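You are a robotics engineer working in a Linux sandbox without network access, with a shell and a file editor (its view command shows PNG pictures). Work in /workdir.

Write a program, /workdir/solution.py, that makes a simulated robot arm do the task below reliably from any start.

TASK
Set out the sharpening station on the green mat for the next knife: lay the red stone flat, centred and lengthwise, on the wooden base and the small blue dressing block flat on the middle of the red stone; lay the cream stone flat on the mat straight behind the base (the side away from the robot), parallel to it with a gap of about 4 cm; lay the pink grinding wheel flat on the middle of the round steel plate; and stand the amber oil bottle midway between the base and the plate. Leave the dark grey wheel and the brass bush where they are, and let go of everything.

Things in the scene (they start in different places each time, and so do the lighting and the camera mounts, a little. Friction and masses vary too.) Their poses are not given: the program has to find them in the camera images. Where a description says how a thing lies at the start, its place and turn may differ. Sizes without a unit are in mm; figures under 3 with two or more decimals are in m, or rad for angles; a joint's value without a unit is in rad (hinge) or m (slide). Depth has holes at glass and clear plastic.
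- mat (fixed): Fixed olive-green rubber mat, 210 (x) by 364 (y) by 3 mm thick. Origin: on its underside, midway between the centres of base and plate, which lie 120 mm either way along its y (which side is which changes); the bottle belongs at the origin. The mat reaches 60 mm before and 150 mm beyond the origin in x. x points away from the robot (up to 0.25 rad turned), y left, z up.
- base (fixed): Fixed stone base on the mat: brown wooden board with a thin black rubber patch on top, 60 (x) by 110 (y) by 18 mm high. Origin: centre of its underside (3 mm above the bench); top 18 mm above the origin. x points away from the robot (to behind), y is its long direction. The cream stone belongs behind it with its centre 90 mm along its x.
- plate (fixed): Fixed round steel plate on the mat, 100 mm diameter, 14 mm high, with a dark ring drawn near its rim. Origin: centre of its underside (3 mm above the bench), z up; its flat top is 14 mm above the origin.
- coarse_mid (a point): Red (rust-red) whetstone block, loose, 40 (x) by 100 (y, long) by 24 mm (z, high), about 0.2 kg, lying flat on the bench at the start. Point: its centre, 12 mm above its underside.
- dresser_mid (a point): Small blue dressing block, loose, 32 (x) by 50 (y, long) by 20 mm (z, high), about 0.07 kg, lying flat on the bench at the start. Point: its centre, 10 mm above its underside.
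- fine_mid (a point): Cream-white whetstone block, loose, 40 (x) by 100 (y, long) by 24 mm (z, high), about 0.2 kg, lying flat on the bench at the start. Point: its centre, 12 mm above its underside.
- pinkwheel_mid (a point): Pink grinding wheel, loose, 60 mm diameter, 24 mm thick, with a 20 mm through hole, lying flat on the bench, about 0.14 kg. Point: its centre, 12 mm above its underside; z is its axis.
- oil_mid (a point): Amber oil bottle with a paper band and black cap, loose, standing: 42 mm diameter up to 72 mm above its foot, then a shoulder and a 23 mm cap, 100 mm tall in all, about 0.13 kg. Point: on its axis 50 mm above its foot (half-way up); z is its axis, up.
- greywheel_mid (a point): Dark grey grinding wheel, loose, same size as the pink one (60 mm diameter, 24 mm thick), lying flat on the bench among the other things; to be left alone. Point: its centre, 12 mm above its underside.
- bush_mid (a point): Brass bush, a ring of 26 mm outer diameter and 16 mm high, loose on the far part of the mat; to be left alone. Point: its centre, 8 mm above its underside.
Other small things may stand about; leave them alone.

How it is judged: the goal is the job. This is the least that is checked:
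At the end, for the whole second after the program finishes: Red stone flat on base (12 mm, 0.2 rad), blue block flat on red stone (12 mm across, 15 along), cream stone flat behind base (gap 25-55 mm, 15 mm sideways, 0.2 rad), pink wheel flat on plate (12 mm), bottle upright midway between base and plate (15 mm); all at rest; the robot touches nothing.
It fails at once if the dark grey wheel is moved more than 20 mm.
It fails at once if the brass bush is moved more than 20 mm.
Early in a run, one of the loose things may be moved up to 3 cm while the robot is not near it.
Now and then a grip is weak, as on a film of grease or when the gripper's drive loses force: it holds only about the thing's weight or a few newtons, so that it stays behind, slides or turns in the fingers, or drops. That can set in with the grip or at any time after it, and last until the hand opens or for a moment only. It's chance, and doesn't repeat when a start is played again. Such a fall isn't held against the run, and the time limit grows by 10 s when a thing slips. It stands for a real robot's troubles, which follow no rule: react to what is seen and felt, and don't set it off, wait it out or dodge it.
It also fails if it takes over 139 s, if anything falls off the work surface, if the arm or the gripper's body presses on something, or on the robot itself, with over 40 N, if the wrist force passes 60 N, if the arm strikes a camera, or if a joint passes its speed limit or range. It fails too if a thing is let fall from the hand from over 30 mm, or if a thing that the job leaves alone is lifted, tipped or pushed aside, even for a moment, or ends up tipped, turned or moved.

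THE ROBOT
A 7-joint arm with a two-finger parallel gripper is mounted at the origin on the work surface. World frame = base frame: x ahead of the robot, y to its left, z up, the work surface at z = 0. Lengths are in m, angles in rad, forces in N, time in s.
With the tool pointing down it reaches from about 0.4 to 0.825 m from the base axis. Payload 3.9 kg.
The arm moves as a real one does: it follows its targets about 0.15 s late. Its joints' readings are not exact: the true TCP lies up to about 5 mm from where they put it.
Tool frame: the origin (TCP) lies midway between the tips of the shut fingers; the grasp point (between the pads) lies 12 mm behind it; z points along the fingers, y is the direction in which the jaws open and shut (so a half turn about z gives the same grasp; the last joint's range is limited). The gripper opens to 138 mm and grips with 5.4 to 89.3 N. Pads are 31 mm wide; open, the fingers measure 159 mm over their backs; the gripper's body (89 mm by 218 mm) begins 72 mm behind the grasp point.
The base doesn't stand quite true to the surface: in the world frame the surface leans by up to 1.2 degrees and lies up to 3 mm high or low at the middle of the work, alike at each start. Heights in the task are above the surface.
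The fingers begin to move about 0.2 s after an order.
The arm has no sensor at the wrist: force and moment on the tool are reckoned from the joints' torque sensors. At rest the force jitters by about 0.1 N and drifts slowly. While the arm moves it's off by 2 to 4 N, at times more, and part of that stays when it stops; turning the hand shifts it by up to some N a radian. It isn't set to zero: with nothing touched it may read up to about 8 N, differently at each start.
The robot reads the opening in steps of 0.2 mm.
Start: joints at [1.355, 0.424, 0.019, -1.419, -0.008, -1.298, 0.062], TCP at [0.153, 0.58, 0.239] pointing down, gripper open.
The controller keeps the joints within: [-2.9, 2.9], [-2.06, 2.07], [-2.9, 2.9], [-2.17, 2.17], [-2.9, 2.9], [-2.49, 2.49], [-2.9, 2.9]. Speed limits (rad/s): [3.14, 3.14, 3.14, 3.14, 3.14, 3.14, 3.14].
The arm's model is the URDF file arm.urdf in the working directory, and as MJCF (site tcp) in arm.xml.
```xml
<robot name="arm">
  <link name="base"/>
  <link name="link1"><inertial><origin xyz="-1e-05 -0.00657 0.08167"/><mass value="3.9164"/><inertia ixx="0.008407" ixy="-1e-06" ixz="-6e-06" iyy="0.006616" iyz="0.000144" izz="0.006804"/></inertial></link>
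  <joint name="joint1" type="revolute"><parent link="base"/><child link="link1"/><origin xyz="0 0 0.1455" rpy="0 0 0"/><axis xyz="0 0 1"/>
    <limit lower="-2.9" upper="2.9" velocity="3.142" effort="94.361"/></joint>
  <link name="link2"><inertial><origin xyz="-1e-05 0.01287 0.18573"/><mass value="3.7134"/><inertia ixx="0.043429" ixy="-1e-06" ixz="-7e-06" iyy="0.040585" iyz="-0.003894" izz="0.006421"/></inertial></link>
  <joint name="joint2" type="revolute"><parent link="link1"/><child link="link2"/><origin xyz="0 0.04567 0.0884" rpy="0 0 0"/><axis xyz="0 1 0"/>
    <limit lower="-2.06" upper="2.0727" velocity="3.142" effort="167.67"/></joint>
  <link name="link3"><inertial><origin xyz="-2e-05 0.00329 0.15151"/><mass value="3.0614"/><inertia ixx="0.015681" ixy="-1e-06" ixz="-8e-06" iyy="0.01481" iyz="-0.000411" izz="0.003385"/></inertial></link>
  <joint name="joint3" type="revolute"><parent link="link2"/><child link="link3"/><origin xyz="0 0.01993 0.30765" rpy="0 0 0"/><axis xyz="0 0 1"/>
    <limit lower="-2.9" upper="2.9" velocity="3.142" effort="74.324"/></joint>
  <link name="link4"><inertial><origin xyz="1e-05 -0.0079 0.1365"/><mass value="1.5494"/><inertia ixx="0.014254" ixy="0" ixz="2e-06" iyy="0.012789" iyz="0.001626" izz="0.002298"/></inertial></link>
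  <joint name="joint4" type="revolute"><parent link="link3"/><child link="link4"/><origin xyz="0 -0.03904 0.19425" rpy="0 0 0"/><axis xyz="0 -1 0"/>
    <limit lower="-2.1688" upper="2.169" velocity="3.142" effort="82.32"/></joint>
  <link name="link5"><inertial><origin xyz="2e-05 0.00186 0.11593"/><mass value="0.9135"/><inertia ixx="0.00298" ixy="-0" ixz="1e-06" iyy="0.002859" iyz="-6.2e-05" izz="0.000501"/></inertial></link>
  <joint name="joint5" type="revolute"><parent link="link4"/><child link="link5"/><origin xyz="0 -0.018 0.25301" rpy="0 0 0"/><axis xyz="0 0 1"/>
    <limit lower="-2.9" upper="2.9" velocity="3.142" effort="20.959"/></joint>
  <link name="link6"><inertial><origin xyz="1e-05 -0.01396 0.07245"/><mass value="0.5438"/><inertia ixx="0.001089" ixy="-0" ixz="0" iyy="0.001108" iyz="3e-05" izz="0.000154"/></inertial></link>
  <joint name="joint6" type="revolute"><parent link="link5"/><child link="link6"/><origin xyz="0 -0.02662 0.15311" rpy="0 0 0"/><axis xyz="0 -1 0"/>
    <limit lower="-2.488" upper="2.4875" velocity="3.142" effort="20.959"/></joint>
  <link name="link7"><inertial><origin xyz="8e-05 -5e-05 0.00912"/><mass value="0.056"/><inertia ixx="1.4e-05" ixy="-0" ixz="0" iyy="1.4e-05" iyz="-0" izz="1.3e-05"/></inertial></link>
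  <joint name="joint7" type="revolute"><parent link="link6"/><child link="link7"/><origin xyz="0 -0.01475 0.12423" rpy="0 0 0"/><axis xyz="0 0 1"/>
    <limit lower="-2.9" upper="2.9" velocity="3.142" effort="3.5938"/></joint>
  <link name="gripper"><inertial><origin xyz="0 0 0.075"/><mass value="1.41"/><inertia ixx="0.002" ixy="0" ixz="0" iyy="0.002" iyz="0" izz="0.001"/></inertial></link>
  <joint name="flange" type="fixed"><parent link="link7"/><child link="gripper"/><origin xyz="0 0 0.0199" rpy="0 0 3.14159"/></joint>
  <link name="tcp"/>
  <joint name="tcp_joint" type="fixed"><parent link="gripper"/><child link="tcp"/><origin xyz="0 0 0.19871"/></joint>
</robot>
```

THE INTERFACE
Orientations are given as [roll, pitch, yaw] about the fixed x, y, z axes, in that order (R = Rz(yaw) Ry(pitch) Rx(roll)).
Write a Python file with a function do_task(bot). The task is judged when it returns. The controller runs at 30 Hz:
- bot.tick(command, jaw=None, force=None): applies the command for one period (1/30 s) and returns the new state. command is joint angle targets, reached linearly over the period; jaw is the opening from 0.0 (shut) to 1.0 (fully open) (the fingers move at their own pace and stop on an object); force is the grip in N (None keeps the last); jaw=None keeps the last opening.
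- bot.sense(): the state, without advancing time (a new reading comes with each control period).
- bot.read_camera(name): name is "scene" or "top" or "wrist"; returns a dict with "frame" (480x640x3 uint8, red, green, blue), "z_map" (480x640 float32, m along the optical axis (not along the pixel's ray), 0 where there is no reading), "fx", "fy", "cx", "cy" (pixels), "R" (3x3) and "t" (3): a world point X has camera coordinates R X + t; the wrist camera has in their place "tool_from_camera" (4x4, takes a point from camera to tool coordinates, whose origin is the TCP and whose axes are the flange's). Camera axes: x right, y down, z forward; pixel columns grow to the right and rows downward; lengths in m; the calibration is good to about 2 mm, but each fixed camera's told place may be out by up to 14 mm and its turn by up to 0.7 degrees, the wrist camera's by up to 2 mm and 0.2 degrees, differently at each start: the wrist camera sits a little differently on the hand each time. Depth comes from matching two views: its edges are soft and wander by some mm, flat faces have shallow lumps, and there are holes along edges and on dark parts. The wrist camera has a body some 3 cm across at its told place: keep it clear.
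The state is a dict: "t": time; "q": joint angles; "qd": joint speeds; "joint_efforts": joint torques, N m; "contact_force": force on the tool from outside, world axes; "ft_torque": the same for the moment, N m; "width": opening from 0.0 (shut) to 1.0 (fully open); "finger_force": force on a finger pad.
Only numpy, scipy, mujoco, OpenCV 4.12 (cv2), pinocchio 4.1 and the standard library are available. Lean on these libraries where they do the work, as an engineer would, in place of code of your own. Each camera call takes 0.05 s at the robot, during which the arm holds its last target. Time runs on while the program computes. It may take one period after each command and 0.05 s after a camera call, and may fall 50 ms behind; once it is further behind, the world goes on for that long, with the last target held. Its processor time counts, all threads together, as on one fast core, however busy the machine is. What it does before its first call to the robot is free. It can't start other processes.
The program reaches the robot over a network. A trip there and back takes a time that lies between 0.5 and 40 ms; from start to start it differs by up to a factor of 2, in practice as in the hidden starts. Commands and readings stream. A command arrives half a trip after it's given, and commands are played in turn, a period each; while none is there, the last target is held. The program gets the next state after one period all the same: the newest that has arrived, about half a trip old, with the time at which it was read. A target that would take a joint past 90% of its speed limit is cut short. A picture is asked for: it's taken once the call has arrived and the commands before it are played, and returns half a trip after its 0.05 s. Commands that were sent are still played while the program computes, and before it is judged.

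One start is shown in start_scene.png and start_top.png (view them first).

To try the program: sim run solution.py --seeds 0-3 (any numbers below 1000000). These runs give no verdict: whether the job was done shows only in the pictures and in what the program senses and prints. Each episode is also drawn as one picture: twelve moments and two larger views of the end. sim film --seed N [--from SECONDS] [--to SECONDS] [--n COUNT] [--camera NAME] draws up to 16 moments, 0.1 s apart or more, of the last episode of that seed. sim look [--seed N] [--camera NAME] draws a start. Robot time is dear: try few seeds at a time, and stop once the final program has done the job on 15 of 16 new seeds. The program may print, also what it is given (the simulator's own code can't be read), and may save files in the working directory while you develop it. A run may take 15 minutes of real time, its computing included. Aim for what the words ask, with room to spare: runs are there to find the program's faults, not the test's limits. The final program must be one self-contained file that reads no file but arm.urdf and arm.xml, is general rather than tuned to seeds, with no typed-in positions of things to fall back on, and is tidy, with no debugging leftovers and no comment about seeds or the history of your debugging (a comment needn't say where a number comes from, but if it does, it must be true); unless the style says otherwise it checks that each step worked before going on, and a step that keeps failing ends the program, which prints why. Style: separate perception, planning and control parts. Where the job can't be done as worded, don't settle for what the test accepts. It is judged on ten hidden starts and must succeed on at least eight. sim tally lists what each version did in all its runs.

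View /workdir/start_scene.png

View /workdir/start_top.png

```bash
cd /workdir; ls -la; cat arm.xml; sim --help; nproc; python -V
```

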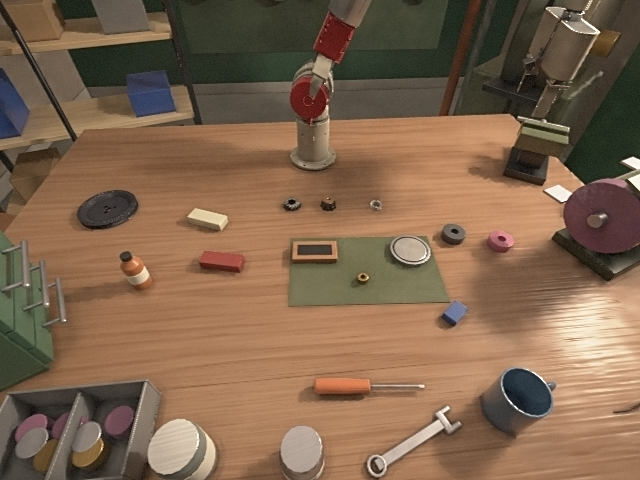

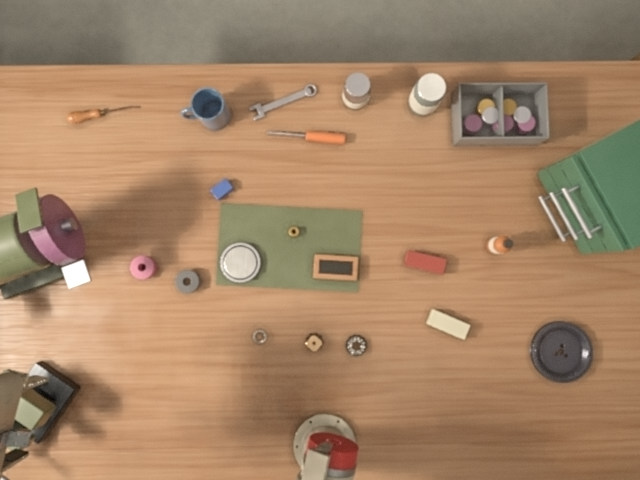

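```text
total 812
drwxr-xr-x  3 agent agent   4096 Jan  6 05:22 .
drwxr-xr-x 23 root  root    4096 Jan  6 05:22 ..
-rw-r--r--  1 agent agent   3475 Jan  1  1970 arm.urdf
-rw-r--r--  1 agent agent   2416 Jan  1  1970 arm.xml
drwxr-xr-x  2 agent agent   4096 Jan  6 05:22 pics
-rw-r--r--  1 agent agent 438834 Jan  1  1970 start_scene.png
-rw-r--r--  1 agent agent 366291 Jan  1  1970 start_top.png
<mujoco model="arm">
  <compiler angle="radian" eulerseq="XYZ"/>
  <worldbody>
    <body name="link1" pos="0 0 0.1455" euler="0 0 0">
      <joint name="joint1" axis="0 0 1" range="-2.9 2.9" armature="0.532"/>
      <inertial pos="-1e-05 -0.00657 0.08167" mass="3.9164" fullinertia="0.008407 0.006616 0.006804 -1e-06 -6e-06 0.000144"/>
      <body name="link2" pos="0 0.04567 0.0884" euler="0 0 0">
        <joint name="joint2" axis="0 1 0" range="-2.06 2.0727" armature="0.952"/>
        <inertial pos="-1e-05 0.01287 0.18573" mass="3.7134" fullinertia="0.043429 0.040585 0.006421 -1e-06 -7e-06 -0.003894"/>
        <body name="link3" pos="0 0.01993 0.30765" euler="0 0 0">
          <joint name="joint3" axis="0 0 1" range="-2.9 2.9" armature="0.232"/>
          <inertial pos="-2e-05 0.00329 0.15151" mass="3.0614" fullinertia="0.015681 0.01481 0.003385 -1e-06 -8e-06 -0.000411"/>
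          <body name="link4" pos="0 -0.03904 0.19425" euler="0 0 0">
            <joint name="joint4" axis="0 -1 0" range="-2.1688 2.169" armature="0.246"/>
            <inertial pos="1e-05 -0.0079 0.1365" mass="1.5494" fullinertia="0.014254 0.012789 0.002298 0 2e-06 0.001626"/>
            <body name="link5" pos="0 -0.018 0.25301" euler="0 0 0">
              <joint name="joint5" axis="0 0 1" range="-2.9 2.9" armature="0.0391"/>
              <inertial pos="2e-05 0.00186 0.11593" mass="0.9135" fullinertia="0.00298 0.002859 0.000501 -0 1e-06 -6.2e-05"/>
              <body name="link6" pos="0 -0.02662 0.15311" euler="0 0 0">
                <joint name="joint6" axis="0 -1 0" range="-2.488 2.4875" armature="0.0385"/>
                <inertial pos="1e-05 -0.01396 0.07245" mass="0.5438" fullinertia="0.001089 0.001108 0.000154 -0 0 3e-05"/>
                <body name="link7" pos="0 -0.01475 0.12423" euler="0 0 0">
                  <joint name="joint7" axis="0 0 1" range="-2.9 2.9" armature="0.00528"/>
                  <inertial pos="8e-05 -5e-05 0.00912" mass="0.056" fullinertia="1.4e-05 1.4e-05 1.3e-05 -0 0 -0"/>
                  <body name="gripper" pos="0 0 0.0199" euler="0 0 3.14159">
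                    <inertial pos="0 0 0.075" mass="1.41" diaginertia="0.002 0.002 0.001"/>
                    <site name="tcp" pos="0 0 0.19871"/>
                  </body>
                </body>
              </body>
            </body>
          </body>
        </body>
      </body>
    </body>
  </worldbody>
</mujoco>usage: sim [-h] {run,look,film,tally} ...

positional arguments:
  {run,look,film,tally}

options:
  -h, --help            show this help message and exit
4
Python 3.13.15
```

```bash
cd /workdir; sim run --help; sim look --help; sim film --help; for s in 1 2 3 4 5 6; do sim look --seed $s --camera top; done; sim look --seed 1 --camera wrist; ls pics
```

```text
usage: sim run [-h] [--seeds SEEDS] [--film] program

positional arguments:
  program

options:
  -h, --help     show this help message and exit
  --seeds SEEDS
  --film
usage: sim look [-h] [--seed SEED] [--camera CAMERA]

options:
  -h, --help       show this help message and exit
  --seed SEED
  --camera CAMERA
usage: sim film [-h] [--seed SEED] [--from START] [--to STOP] [--n N]
                [--camera CAMERA]

options:
  -h, --help       show this help message and exit
  --seed SEED
  --from START
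  --to STOP
  --n N
  --camera CAMERA
picture: /workdir/pics/look_1.png
picture: /workdir/pics/look_2.png
picture: /workdir/pics/look_3.png
picture: /workdir/pics/look_4.png
picture: /workdir/pics/look_5.png
picture: /workdir/pics/look_6.png
picture: /workdir/pics/look_7.png
look_1.png
look_2.png
look_3.png
look_4.png
look_5.png
look_6.png
look_7.png
```

```bash
cd /workdir; python -c "
import cv2,numpy as np
im=[cv2.imread(f'pics/look_{i}.png') for i in range(1,8)]
print([i.shape for i in im])
cv2.imwrite('m.png',np.vstack([np.hstack(im[0:2]),np.hstack(im[2:4]),np.hstack(im[4:6])]))"
```

View /workdir/m.png

View /workdir/pics/look_7.png

```text
[(480, 640, 3), (480, 640, 3), (480, 640, 3), (480, 640, 3), (480, 640, 3), (480, 640, 3), (480, 640, 3)]
```

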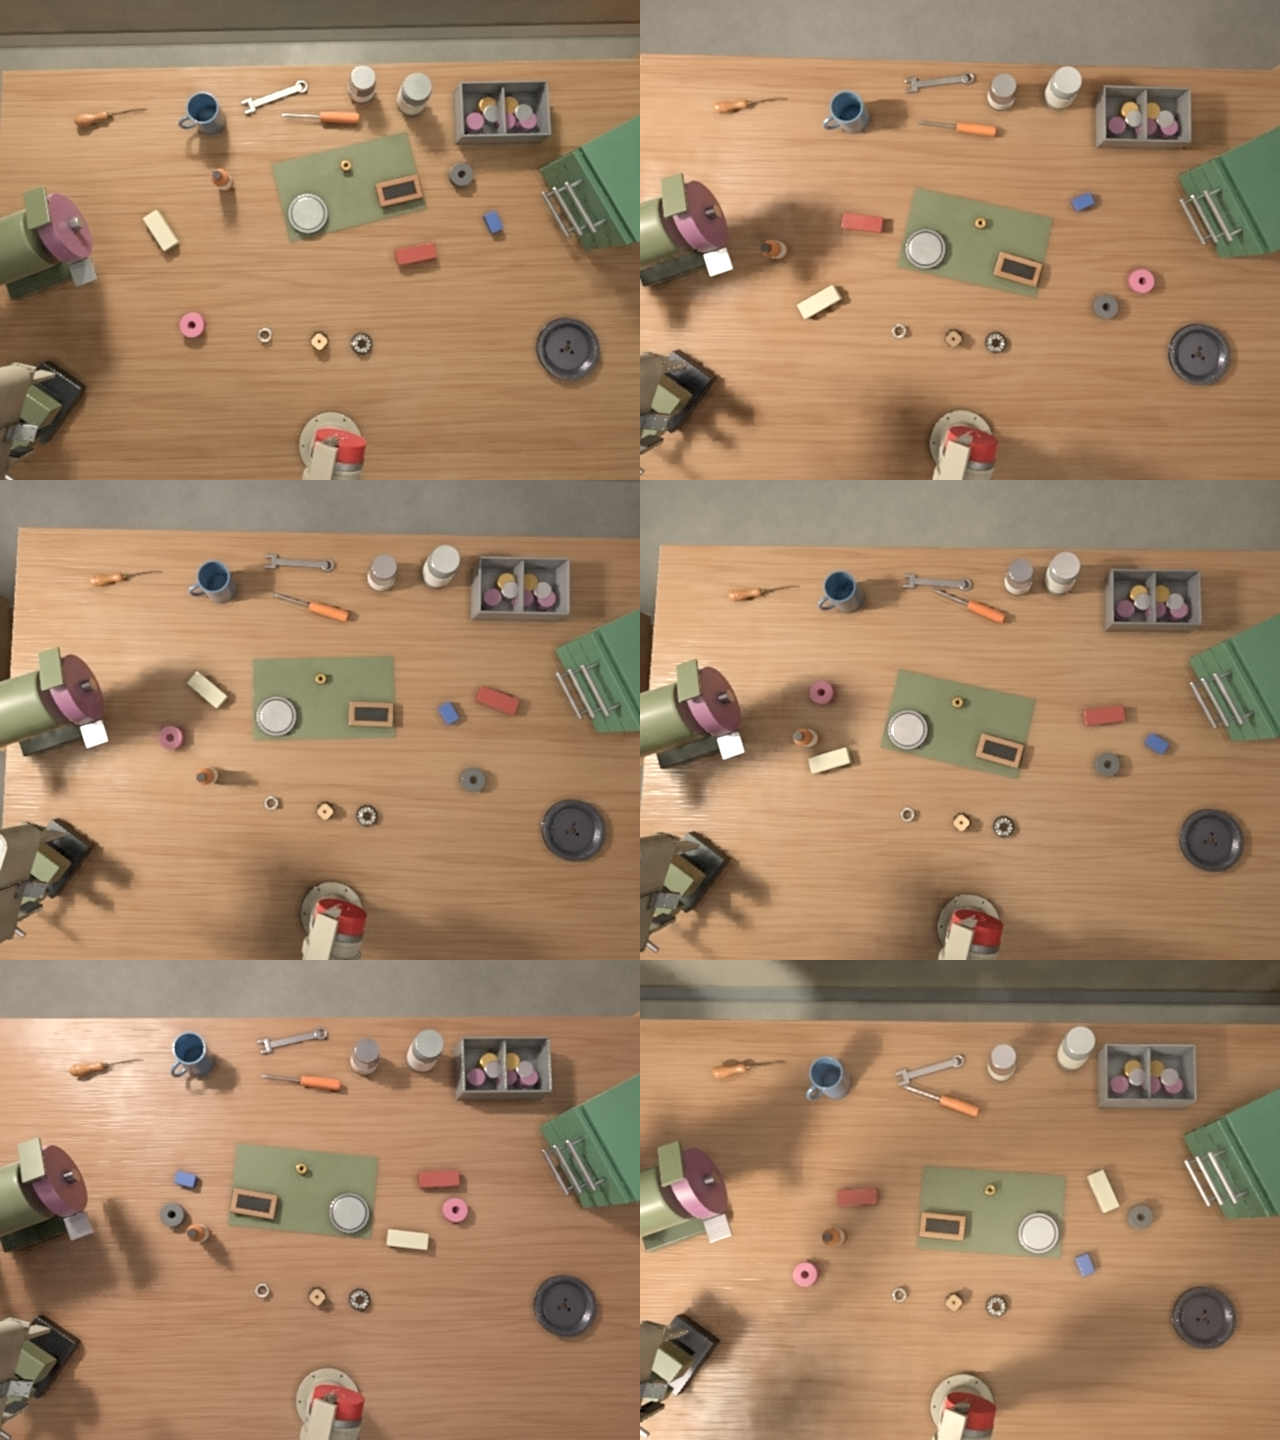

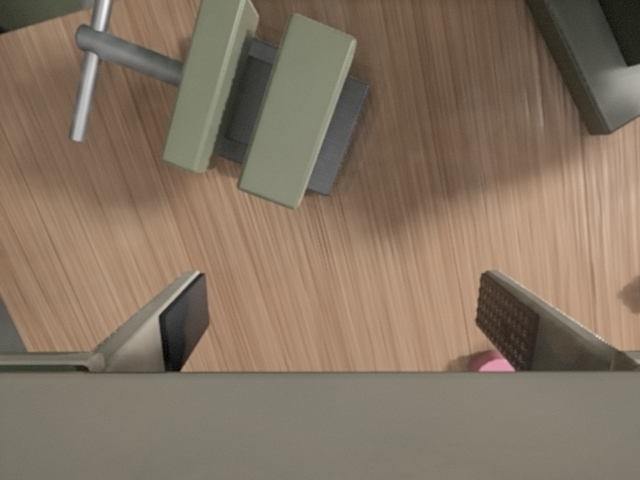

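```bash
cd /workdir; mkdir -p data; cat > cap.py <<'E'
import numpy as np, pickle, os, time
def do_task(bot):
    d={c:bot.read_camera(c) for c in ("top","scene","wrist")}
    d["s"]=bot.sense()
    n=len([f for f in os.listdir("data") if f.startswith("cap")])
    pickle.dump(d,open(f"data/cap{int(time.time()*1000)%100000000}.pkl","wb"))
    np.set_printoptions(precision=4,suppress=True)
    for c in ("top","scene","wrist"):
        print(c,{k:v for k,v in d[c].items() if k not in("frame","z_map")})
    print(d["s"])
E
time sim run cap.py --seeds 4; ls data pics
```

```text
seed 4: ran (1.53 s)
  peaks (forces smoothed over 0.04 s; joint_speed as a share of its limit): {'wrist_N': 0.83, 'joint_speed': 0.01}
  printed:
    top {'fx': 477.7205096109294, 'fy': 477.7205096109294, 'cx': 330.36482955979875, 'cy': 243.43783166243747, 'R': array([[ 0.0082, -0.9999, -0.0095],
           [-0.9952, -0.0073, -0.0976],
           [ 0.0975,  0.0103, -0.9952]]), 't': array([0.0066, 0.4934, 1.1705])}
    scene {'fx': 335.6537744205302, 'fy': 335.6537744205302, 'cx': 320.80880187820003, 'cy': 242.4025994119817, 'R': array([[ 0.1482,  0.9888, -0.0163],
           [ 0.7428, -0.1222, -0.6582],
           [-0.6529,  0.0855, -0.7526]]), 't': array([-0.0819, -0.2964,  1.1328])}
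    wrist {'fx': 373.193256088176, 'fy': 373.193256088176, 'cx': 322.0010874739788, 'cy': 242.20162210322226, 'tool_from_camera': array([[-0.0001, -0.967 , -0.2549,  0.0745],
           [ 1.    , -0.0004,  0.0012, -0.0114],
           [-0.0013, -0.2549,  0.967 , -0.1793],
           [ 0.    ,  0.    ,  0.    ,  1.    ]])}
    {'t': 0.225, 'q': array([ 1.3496,  0.434 ,  0.0258, -1.4198, -0.0055, -1.2943,  0.0649]), 'qd': array([-0.0025,  0.0003, -0.0036, -0.0022, -0.0013, -0.0021,  0.    ]), 'joint_efforts': array([ -1.6479, -28.6881,  -2.4393,  20.9833,  -2.1718,   0.6275,
            -0.2654]), 'contact_force': array([-4.0581, -1.6159, -1.6118]), 'ft_torque': array([-0.174 ,  0.6823, -0.2898]), 'finger_force': 0.0, 'width': 1.000058147986626}
1 run
data:
cap13028833.pkl

pics:
look_1.png
look_2.png
look_3.png
look_4.png
look_5.png
look_6.png
look_7.png

real	0m3.246s
user	0m0.029s
sys	0m0.000s
```

```bash
cd /workdir; cat > v.py <<'E'
import pickle,glob,numpy as np,cv2
d=pickle.load(open(sorted(glob.glob('data/cap*'))[-1],'rb'))
def cloud(c):
    v,u=np.mgrid[:480,:640];z=c['z_map']
    P=np.dstack([(u-c['cx'])/c['fx']*z,(v-c['cy'])/c['fy']*z,z])
    return (P-c['t'])@c['R']
o=[]
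for n in('top','scene'):
    c=d[n];W=cloud(c)
    m=(c['z_map']>0)&(abs(W[...,2])<0.03)&(W[...,0]>0.2)&(W[...,0]<0.8)&(abs(W[...,1])<0.55)
    p=W[m]
    for i in range(5):
        k=np.linalg.lstsq(np.c_[p[:,:2],np.ones(len(p))],p[:,2],rcond=None)[0]
        r=p[:,2]-p[:,:2]@k[:2]-k[2]; p=p[abs(r)<2.5*r.std()]
    print(k,r.std())
    h=W[...,2]-W[...,:2]@k[:2]-k[2]
    im=cv2.applyColorMap(np.clip((h+0.01)/0.05*255,0,255).astype('u1'),cv2.COLORMAP_TURBO);im[c['z_map']==0]=0
    o.append(np.hstack([c['frame'][...,::-1],im]))
c=d['wrist'];im=cv2.applyColorMap(np.clip(c['z_map']/0.5*255,0,255).astype('u1'),cv2.COLORMAP_TURBO);im[c['z_map']==0]=0
o.append(np.hstack([c['frame'][...,::-1],im]))
cv2.imwrite('m.png',np.vstack(o))
E
python v.py
```

View /workdir/m.png

```text
[ 0.01272905 -0.00553399 -0.01941763] 0.002697940858735867
[ 0.00664316 -0.0101523   0.00555924] 0.0014231817095416537
```

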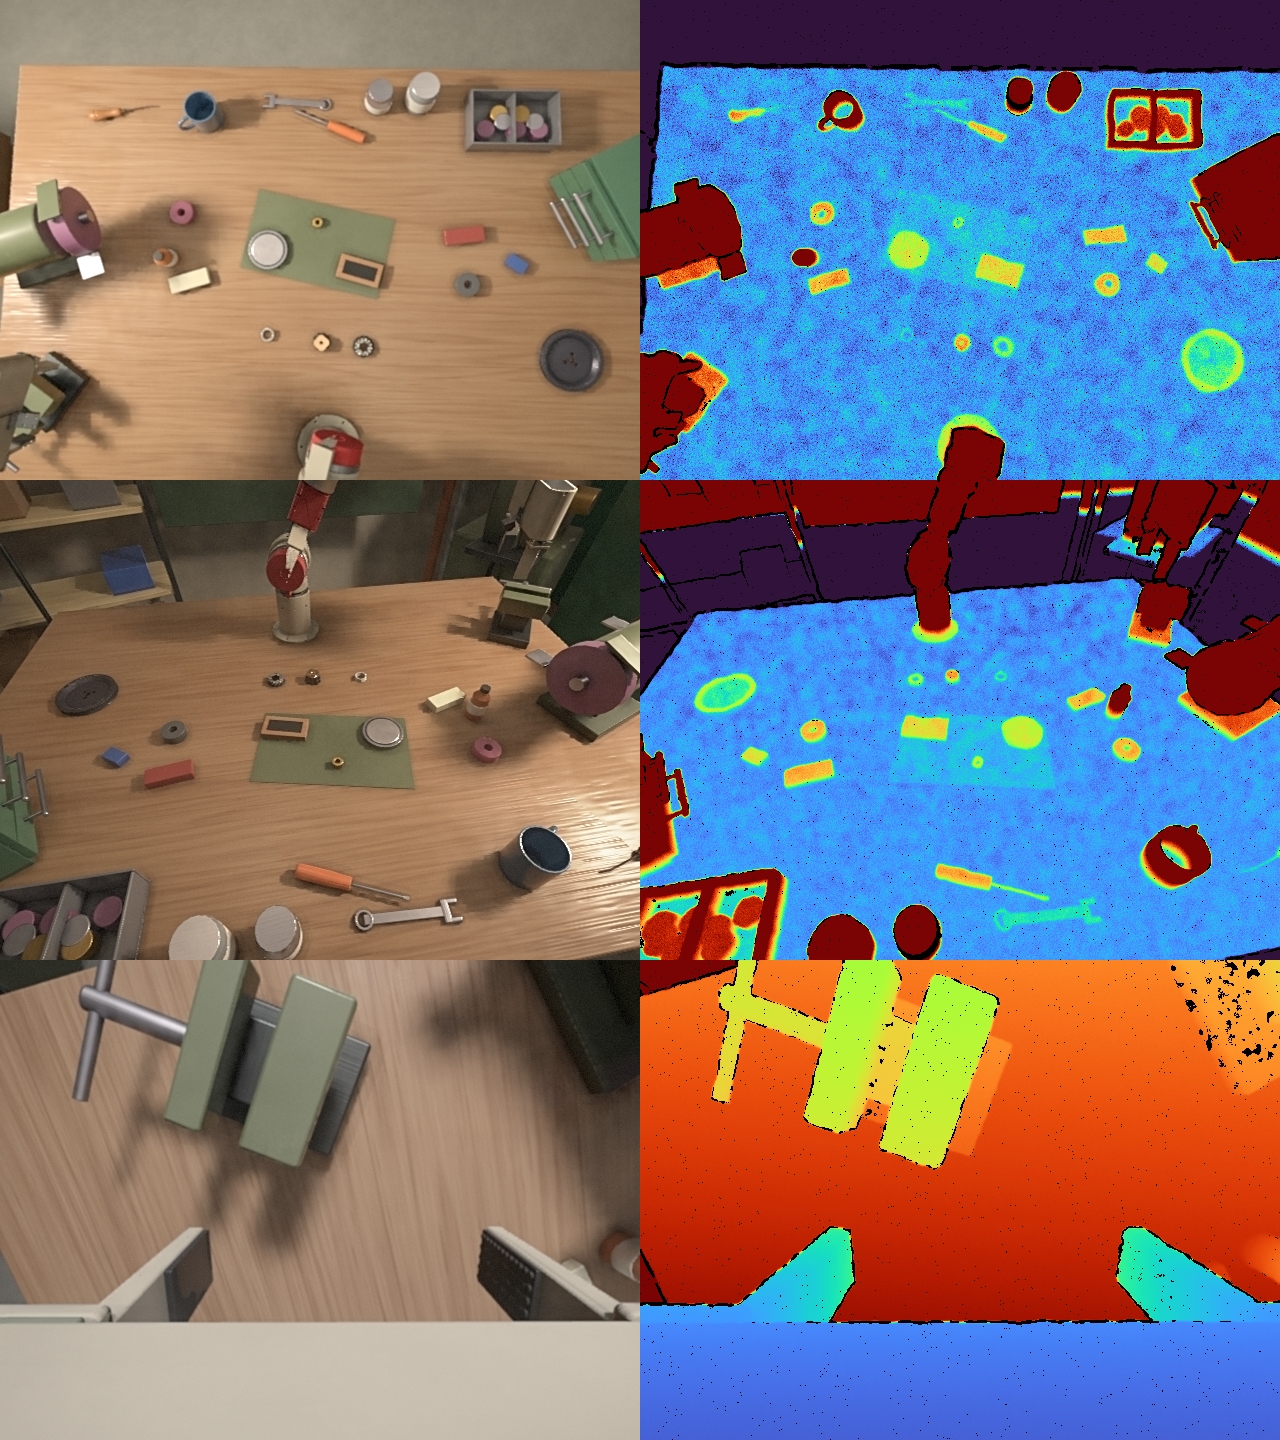

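```bash
cd /workdir; rm data/*; cat > cap.py <<'E'
import numpy as np, pickle, os, time
def do_task(bot):
    d={c:bot.read_camera(c) for c in ("top","scene")}
    d["s"]=bot.sense()
    n=f"data/cap{time.time_ns()}.pkl"
    pickle.dump(d,open(n,"wb")); print(n, d["s"]["q"].round(3))
E
sim run cap.py --seeds 0-11 > cap.log; grep -E "^seed|data/" cap.log | paste - - | while read a s b c d e f rest; do echo $s $e $f $rest; done; python - <<'E'
import re,os
t=open('cap.log').read()
for s,f in re.findall(r'seed (\d+):.*?(data/cap\d+\.pkl)',t,re.S): os.rename(f,f'data/start{s}.pkl')
E
cat > v.py <<'E'
import pickle,glob,numpy as np,cv2
np.set_printoptions(precision=3,suppress=True,linewidth=200)
def cloud(c):
    v,u=np.mgrid[:480,:640];z=c['z_map']
    P=np.dstack([(u-c['cx'])/c['fx']*z,(v-c['cy'])/c['fy']*z,z])
    return (P-c['t'])@c['R']
ims=[]
for s in range(12):
    d=pickle.load(open(f'data/start{s}.pkl','rb'))
    c=d['top'];W=cloud(c);ims.append(c['frame'][40:400,:,::-1])
    m=(c['z_map']>0)&(abs(W[...,2])<0.04)&(W[...,0]>0.2)&(W[...,0]<0.8)&(abs(W[...,1])<0.55)
    p=W[m]
    for i in range(5):
        k=np.linalg.lstsq(np.c_[p[:,:2],np.ones(len(p))],p[:,2],rcond=None)[0]
        r=p[:,2]-p[:,:2]@k[:2]-k[2]; p=p[abs(r)<2.5*r.std()]
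    h=W[...,2]-W[...,:2]@k[:2]-k[2]
    print(s,'bench',np.median(c['frame'][m],0))
    if s>3: continue
    M=cv2.morphologyEx(((h>0.011)&(c['z_map']>0)).astype('u1'),cv2.MORPH_OPEN,np.ones((3,3)))
    n,L=cv2.connectedComponents(M)
    for i in range(1,n):
        k=L==i
        if k.sum()<40: continue
        r=cv2.minAreaRect(W[k][:,:2].astype('f4'))
        rgb=np.median(c['frame'][k],0)
        print('  ',np.array(r[0]),np.sort(r[1]),round(np.percentile(h[k],90),3),rgb,cv2.cvtColor(rgb.astype('u1')[None,None],cv2.COLOR_RGB2HSV)[0,0])
cv2.imwrite('m.png',np.vstack([np.hstack(ims[i:i+3]) for i in (0,3,6,9)]))
E
python v.py
```

View /workdir/m.png

```text
0: data/cap1799213126035878232.pkl [ 1.35 0.434 0.026 -1.42 -0.005 -1.295 0.065]
1: data/cap1799213125048619190.pkl [ 1.35 0.434 0.026 -1.42 -0.005 -1.295 0.065]
2: data/cap1799213125354412606.pkl [ 1.35 0.434 0.026 -1.42 -0.005 -1.295 0.065]
3: data/cap1799213125216369860.pkl [ 1.35 0.434 0.026 -1.42 -0.005 -1.295 0.065]
4: data/cap1799213127739115420.pkl [ 1.35 0.434 0.026 -1.42 -0.005 -1.295 0.065]
5: data/cap1799213128871261927.pkl [ 1.35 0.434 0.026 -1.42 -0.005 -1.295 0.065]
6: data/cap1799213129042622882.pkl [ 1.35 0.434 0.026 -1.42 -0.005 -1.295 0.065]
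7: data/cap1799213130873747261.pkl [ 1.35 0.434 0.026 -1.42 -0.005 -1.295 0.065]
8: data/cap1799213132174393459.pkl [ 1.35 0.434 0.026 -1.42 -0.005 -1.295 0.065]
9: data/cap1799213133225849935.pkl [ 1.35 0.434 0.026 -1.42 -0.005 -1.295 0.065]
10: data/cap1799213133409264029.pkl [ 1.35 0.434 0.026 -1.42 -0.005 -1.295 0.065]
11: data/cap1799213135082542972.pkl [ 1.35 0.434 0.026 -1.42 -0.005 -1.295 0.065]
0 bench [185. 146. 106.]
   [ 0.915 -0.26 ] [0.09  0.097] 0.111 [227. 217. 200.] [ 19  30 227]
   [ 0.837 -0.464] [0.171 0.254] 0.059 [136. 121. 111.] [ 12  47 136]
   [ 0.866 -0.15 ] [0.058 0.089] 0.092 [187. 180. 169.] [ 18  25 187]
   [0.837 0.321] [0.087 0.125] 0.078 [108. 104. 102.] [ 10  14 108]
   [0.846 0.605] [0.029 0.087] 0.027 [219. 154. 102.] [ 13 136 219]
   [ 0.827 -0.138] [0.02  0.053] 0.042 [208. 190. 171.] [ 15  45 208]
   [ 0.586 -0.638] [0.172 0.28 ] 0.201 [ 99. 128.  98.] [ 59  60 128]
   [0.762 0.018] [0.027 0.1  ] 0.025 [250. 165. 105.] [ 12 148 250]
   [0.657 0.292] [0.042 0.106] 0.026 [213. 115. 100.] [  4 135 213]
   [0.51  0.654] [0.269 0.273] 0.245 [130. 115.  97.] [ 16  65 130]
   [ 0.61  -0.261] [0.046 0.051] 0.098 [196. 137.  92.] [ 13 135 196]
   [0.578 0.126] [0.094 0.098] 0.02 [223. 214. 200.] [ 18  26 223]
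   [ 0.516 -0.103] [0.062 0.114] 0.024 [164.  130.5  97. ] [ 15 104 164]
   [ 0.467 -0.372] [0.057 0.059] 0.026 [132. 125. 116.] [ 17  31 132]
   [0.418 0.3  ] [0.034 0.053] 0.023 [135.5 156.  205.5] [111  87 205]
   [0.328 0.369] [0.044 0.109] 0.026 [255. 254. 216.] [ 29  39 255]
   [ 0.331 -0.372] [0.06  0.062] 0.027 [235. 157. 169.] [175  85 235]
   [ 0.222 -0.597] [0.146 0.153] 0.019 [88. 80. 77.] [ 8 32 88]
   [0.263 0.026] [0.039 0.04 ] 0.029 [191. 158. 121.] [ 16  93 191]
   [ 0.239 -0.089] [0.014 0.029] 0.018 [158. 146. 131.] [ 17  44 158]
   [0.147 0.674] [0.19  0.335] 0.358 [101.  89.  77.] [ 15  61 101]
   [0.052 0.016] [0.11  0.164] 0.308 [153.  123.5 105. ] [ 11  80 153]
1 bench [183. 143. 103.]
   [ 0.899 -0.085] [0.059 0.094] 0.091 [226. 220. 206.] [ 21  23 226]
   [ 0.866 -0.216] [0.084 0.108] 0.11 [191. 186. 166.] [ 24  33 191]
   [ 0.822 -0.446] [0.172 0.254] 0.058 [130. 117. 104.] [ 15  51 130]
   [0.825 0.322] [0.105 0.113] 0.077 [89. 87. 90.] [140   8  90]
   [ 0.861 -0.073] [0.017 0.054] 0.038 [159. 134. 112.] [ 14  75 159]
   [ 0.814 -0.021] [0.027 0.102] 0.025 [243. 160. 111.] [ 11 139 243]
   [0.82  0.621] [0.033 0.083] 0.026 [205. 146. 100.] [ 13 131 205]
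   [ 0.593 -0.616] [0.182 0.289] 0.201 [103. 131. 103.] [ 60  55 131]
   [ 0.655 -0.333] [0.06  0.064] 0.025 [128. 121. 111.] [ 18  34 128]
   [0.658 0.281] [0.044 0.063] 0.096 [159. 114.  88.] [ 11 114 159]
   [ 0.619 -0.171] [0.062 0.111] 0.023 [150. 114.  87.] [ 13 107 150]
   [0.49  0.692] [0.228 0.286] 0.242 [122. 102.  93.] [  9  61 122]
   [0.564 0.065] [0.092 0.099] 0.02 [205. 202. 185.] [ 26  25 205]
   [0.526 0.44 ] [0.043 0.103] 0.027 [246. 231. 194.] [ 21  54 246]
   [ 0.533 -0.41 ] [0.036 0.05 ] 0.023 [102. 122. 166.] [111  98 166]
   [ 0.455 -0.209] [0.043 0.102] 0.026 [195. 101.  86.] [  4 143 195]
   [0.287 0.356] [0.058 0.06 ] 0.026 [230. 148. 160.] [176  91 230]
   [ 0.209 -0.582] [0.147 0.15 ] 0.019 [86. 78. 75.] [ 8 33 86]
   [0.243 0.039] [0.037 0.04 ] 0.027 [252. 211. 163.] [ 16  90 252]
   [ 0.246 -0.056] [0.015 0.018] 0.016 [172. 160. 143.] [ 18  43 172]
   [0.124 0.644] [0.207 0.23 ] 0.394 [96. 83. 64.] [18 85 96]
   [0.001 0.01 ] [0.163 0.165] 0.309 [188. 148. 126.] [ 11  84 188]
2 bench [187. 143. 104.]
   [ 0.899 -0.251] [0.077 0.108] 0.112 [211. 203. 188.] [ 20  28 211]
   [ 0.901 -0.09 ] [0.056 0.097] 0.093 [177. 167. 154.] [ 17  33 177]
   [ 0.839 -0.465] [0.17  0.254] 0.06 [133. 116. 102.] [ 14  59 133]
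   [0.825 0.304] [0.089 0.109] 0.078 [108. 100.  97.] [  8  26 108]
   [ 0.858 -0.082] [0.016 0.054] 0.037 [197.5 178.  155.5] [ 16  54 197]
   [0.842 0.604] [0.033 0.093] 0.029 [221. 155. 104.] [ 13 135 221]
   [ 0.798 -0.024] [0.027 0.102] 0.027 [242. 155.  98.] [ 12 152 242]
   [ 0.659 -0.644] [0.197 0.357] 0.201 [ 93. 120.  91.] [ 58  62 120]
   [0.502 0.645] [0.27  0.288] 0.243 [129.  92.  83.] [  6  91 129]
   [ 0.614 -0.302] [0.028 0.053] 0.023 [102. 121. 169.] [111 101 169]
   [0.55 0.26] [0.045 0.103] 0.026 [210. 113.  96.] [  4 138 210]
   [0.487 0.099] [0.095 0.1  ] 0.019 [198.5 191.  179. ] [ 19  24 198]
   [0.481 0.477] [0.051 0.066] 0.095 [136.  89.  58.] [ 12 146 136]
   [ 0.439 -0.134] [0.063 0.111] 0.024 [160. 126.  89.] [ 16 113 160]
   [ 0.411 -0.447] [0.06  0.061] 0.026 [226. 142. 155.] [175  95 226]
   [0.353 0.364] [0.045 0.106] 0.027 [255. 245. 207.] [ 24  48 255]
   [ 0.344 -0.356] [0.056 0.06 ] 0.027 [128. 120. 110.] [ 17  36 128]
   [ 0.228 -0.598] [0.146 0.149] 0.02 [89. 80. 78.] [ 5 32 89]
   [0.264 0.028] [0.033 0.04 ] 0.029 [198. 161. 121.] [ 16  99 198]
   [ 0.269 -0.085] [0.015 0.038] 0.017 [154.  140.5 124. ] [ 16  50 154]
   [0.149 0.623] [0.186 0.227] 0.378 [104.  90.  73.] [ 16  76 104]
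   [0.05  0.015] [0.111 0.17 ] 0.309 [154. 128. 108.] [ 13  76 154]
   [0.075 0.631] [0.024 0.093] 0.3 [76. 67. 53.] [18 77 76]
3 bench [183. 144. 107.]
   [ 0.885 -0.26 ] [0.08 0.12] 0.112 [201. 194. 180.] [ 20  27 201]
   [ 0.869 -0.12 ] [0.062 0.097] 0.092 [170. 158. 149.] [ 13  32 170]
   [ 0.834 -0.474] [0.171 0.257] 0.059 [128. 109.  99.] [ 10  58 128]
   [0.825 0.314] [0.1   0.117] 0.079 [97. 90. 88.] [ 7 24 97]
   [0.837 0.597] [0.028 0.085] 0.027 [215. 152. 101.] [ 13 135 215]
   [ 0.829 -0.115] [0.022 0.063] 0.043 [192.5 171.5 149.5] [ 15  57 192]
   [0.763 0.02 ] [0.028 0.101] 0.025 [242. 152.  97.] [ 11 153 242]
   [ 0.598 -0.614] [0.131 0.272] 0.2 [ 99. 128.  98.] [ 59  60 128]
   [0.496 0.669] [0.218 0.288] 0.241 [132. 113.  96.] [ 14  70 132]
   [0.553 0.322] [0.043 0.107] 0.026 [217. 204. 171.] [ 22  54 217]
   [0.59  0.034] [0.021 0.022] 0.02 [184. 159. 108.] [ 20 105 184]
   [ 0.544 -0.417] [0.045 0.105] 0.028 [177.  91.  77.] [  4 144 177]
   [0.492 0.145] [0.096 0.096] 0.021 [204.5 200.  186. ] [ 23  23 204]
   [ 0.502 -0.098] [0.06  0.113] 0.023 [138.  109.   83.5] [ 14 102 138]
   [ 0.509 -0.291] [0.035 0.051] 0.021 [105. 121. 166.] [112  94 166]
   [0.428 0.41 ] [0.059 0.061] 0.026 [177. 118. 122.] [178  85 177]
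   [0.332 0.308] [0.04  0.055] 0.096 [153. 108.  82.] [ 11 118 153]
   [ 0.342 -0.357] [0.058 0.063] 0.024 [121. 114. 105.] [ 17  34 121]
   [ 0.243 -0.57 ] [0.056 0.14 ] 0.019 [71.5 67.  65.5] [10 22 71]
   [0.253 0.013] [0.035 0.041] 0.028 [236. 198. 155.] [ 16  88 236]
   [ 0.279 -0.641] [0.013 0.033] 0.018 [72. 66. 65.] [ 4 25 72]
   [ 0.252 -0.669] [0.015 0.042] 0.018 [78. 72. 72.] [ 0 20 78]
   [ 0.235 -0.096] [0.017 0.041] 0.017 [176. 166. 150.] [ 18  38 176]
   [0.082 0.649] [0.245 0.368] 0.42 [105.  91.  71.] [ 18  83 105]
   [ 0.17  -0.644] [0.025 0.086] 0.019 [77. 71. 70.] [ 4 23 77]
   [ 0.16  -0.582] [0.017 0.045] 0.017 [72. 65. 61.] [11 39 72]
   [ 0.013 -0.031] [0.15  0.181] 0.31 [137. 113.  95.] [ 13  78 137]
4 bench [183. 143. 106.]
5 bench [181. 139. 106.]
6 bench [177. 139. 102.]
7 bench [185. 142. 107.]
8 bench [185. 146. 106.]
9 bench [184. 142. 103.]
10 bench [184. 145. 109.]
11 bench [184. 142. 100.]
```

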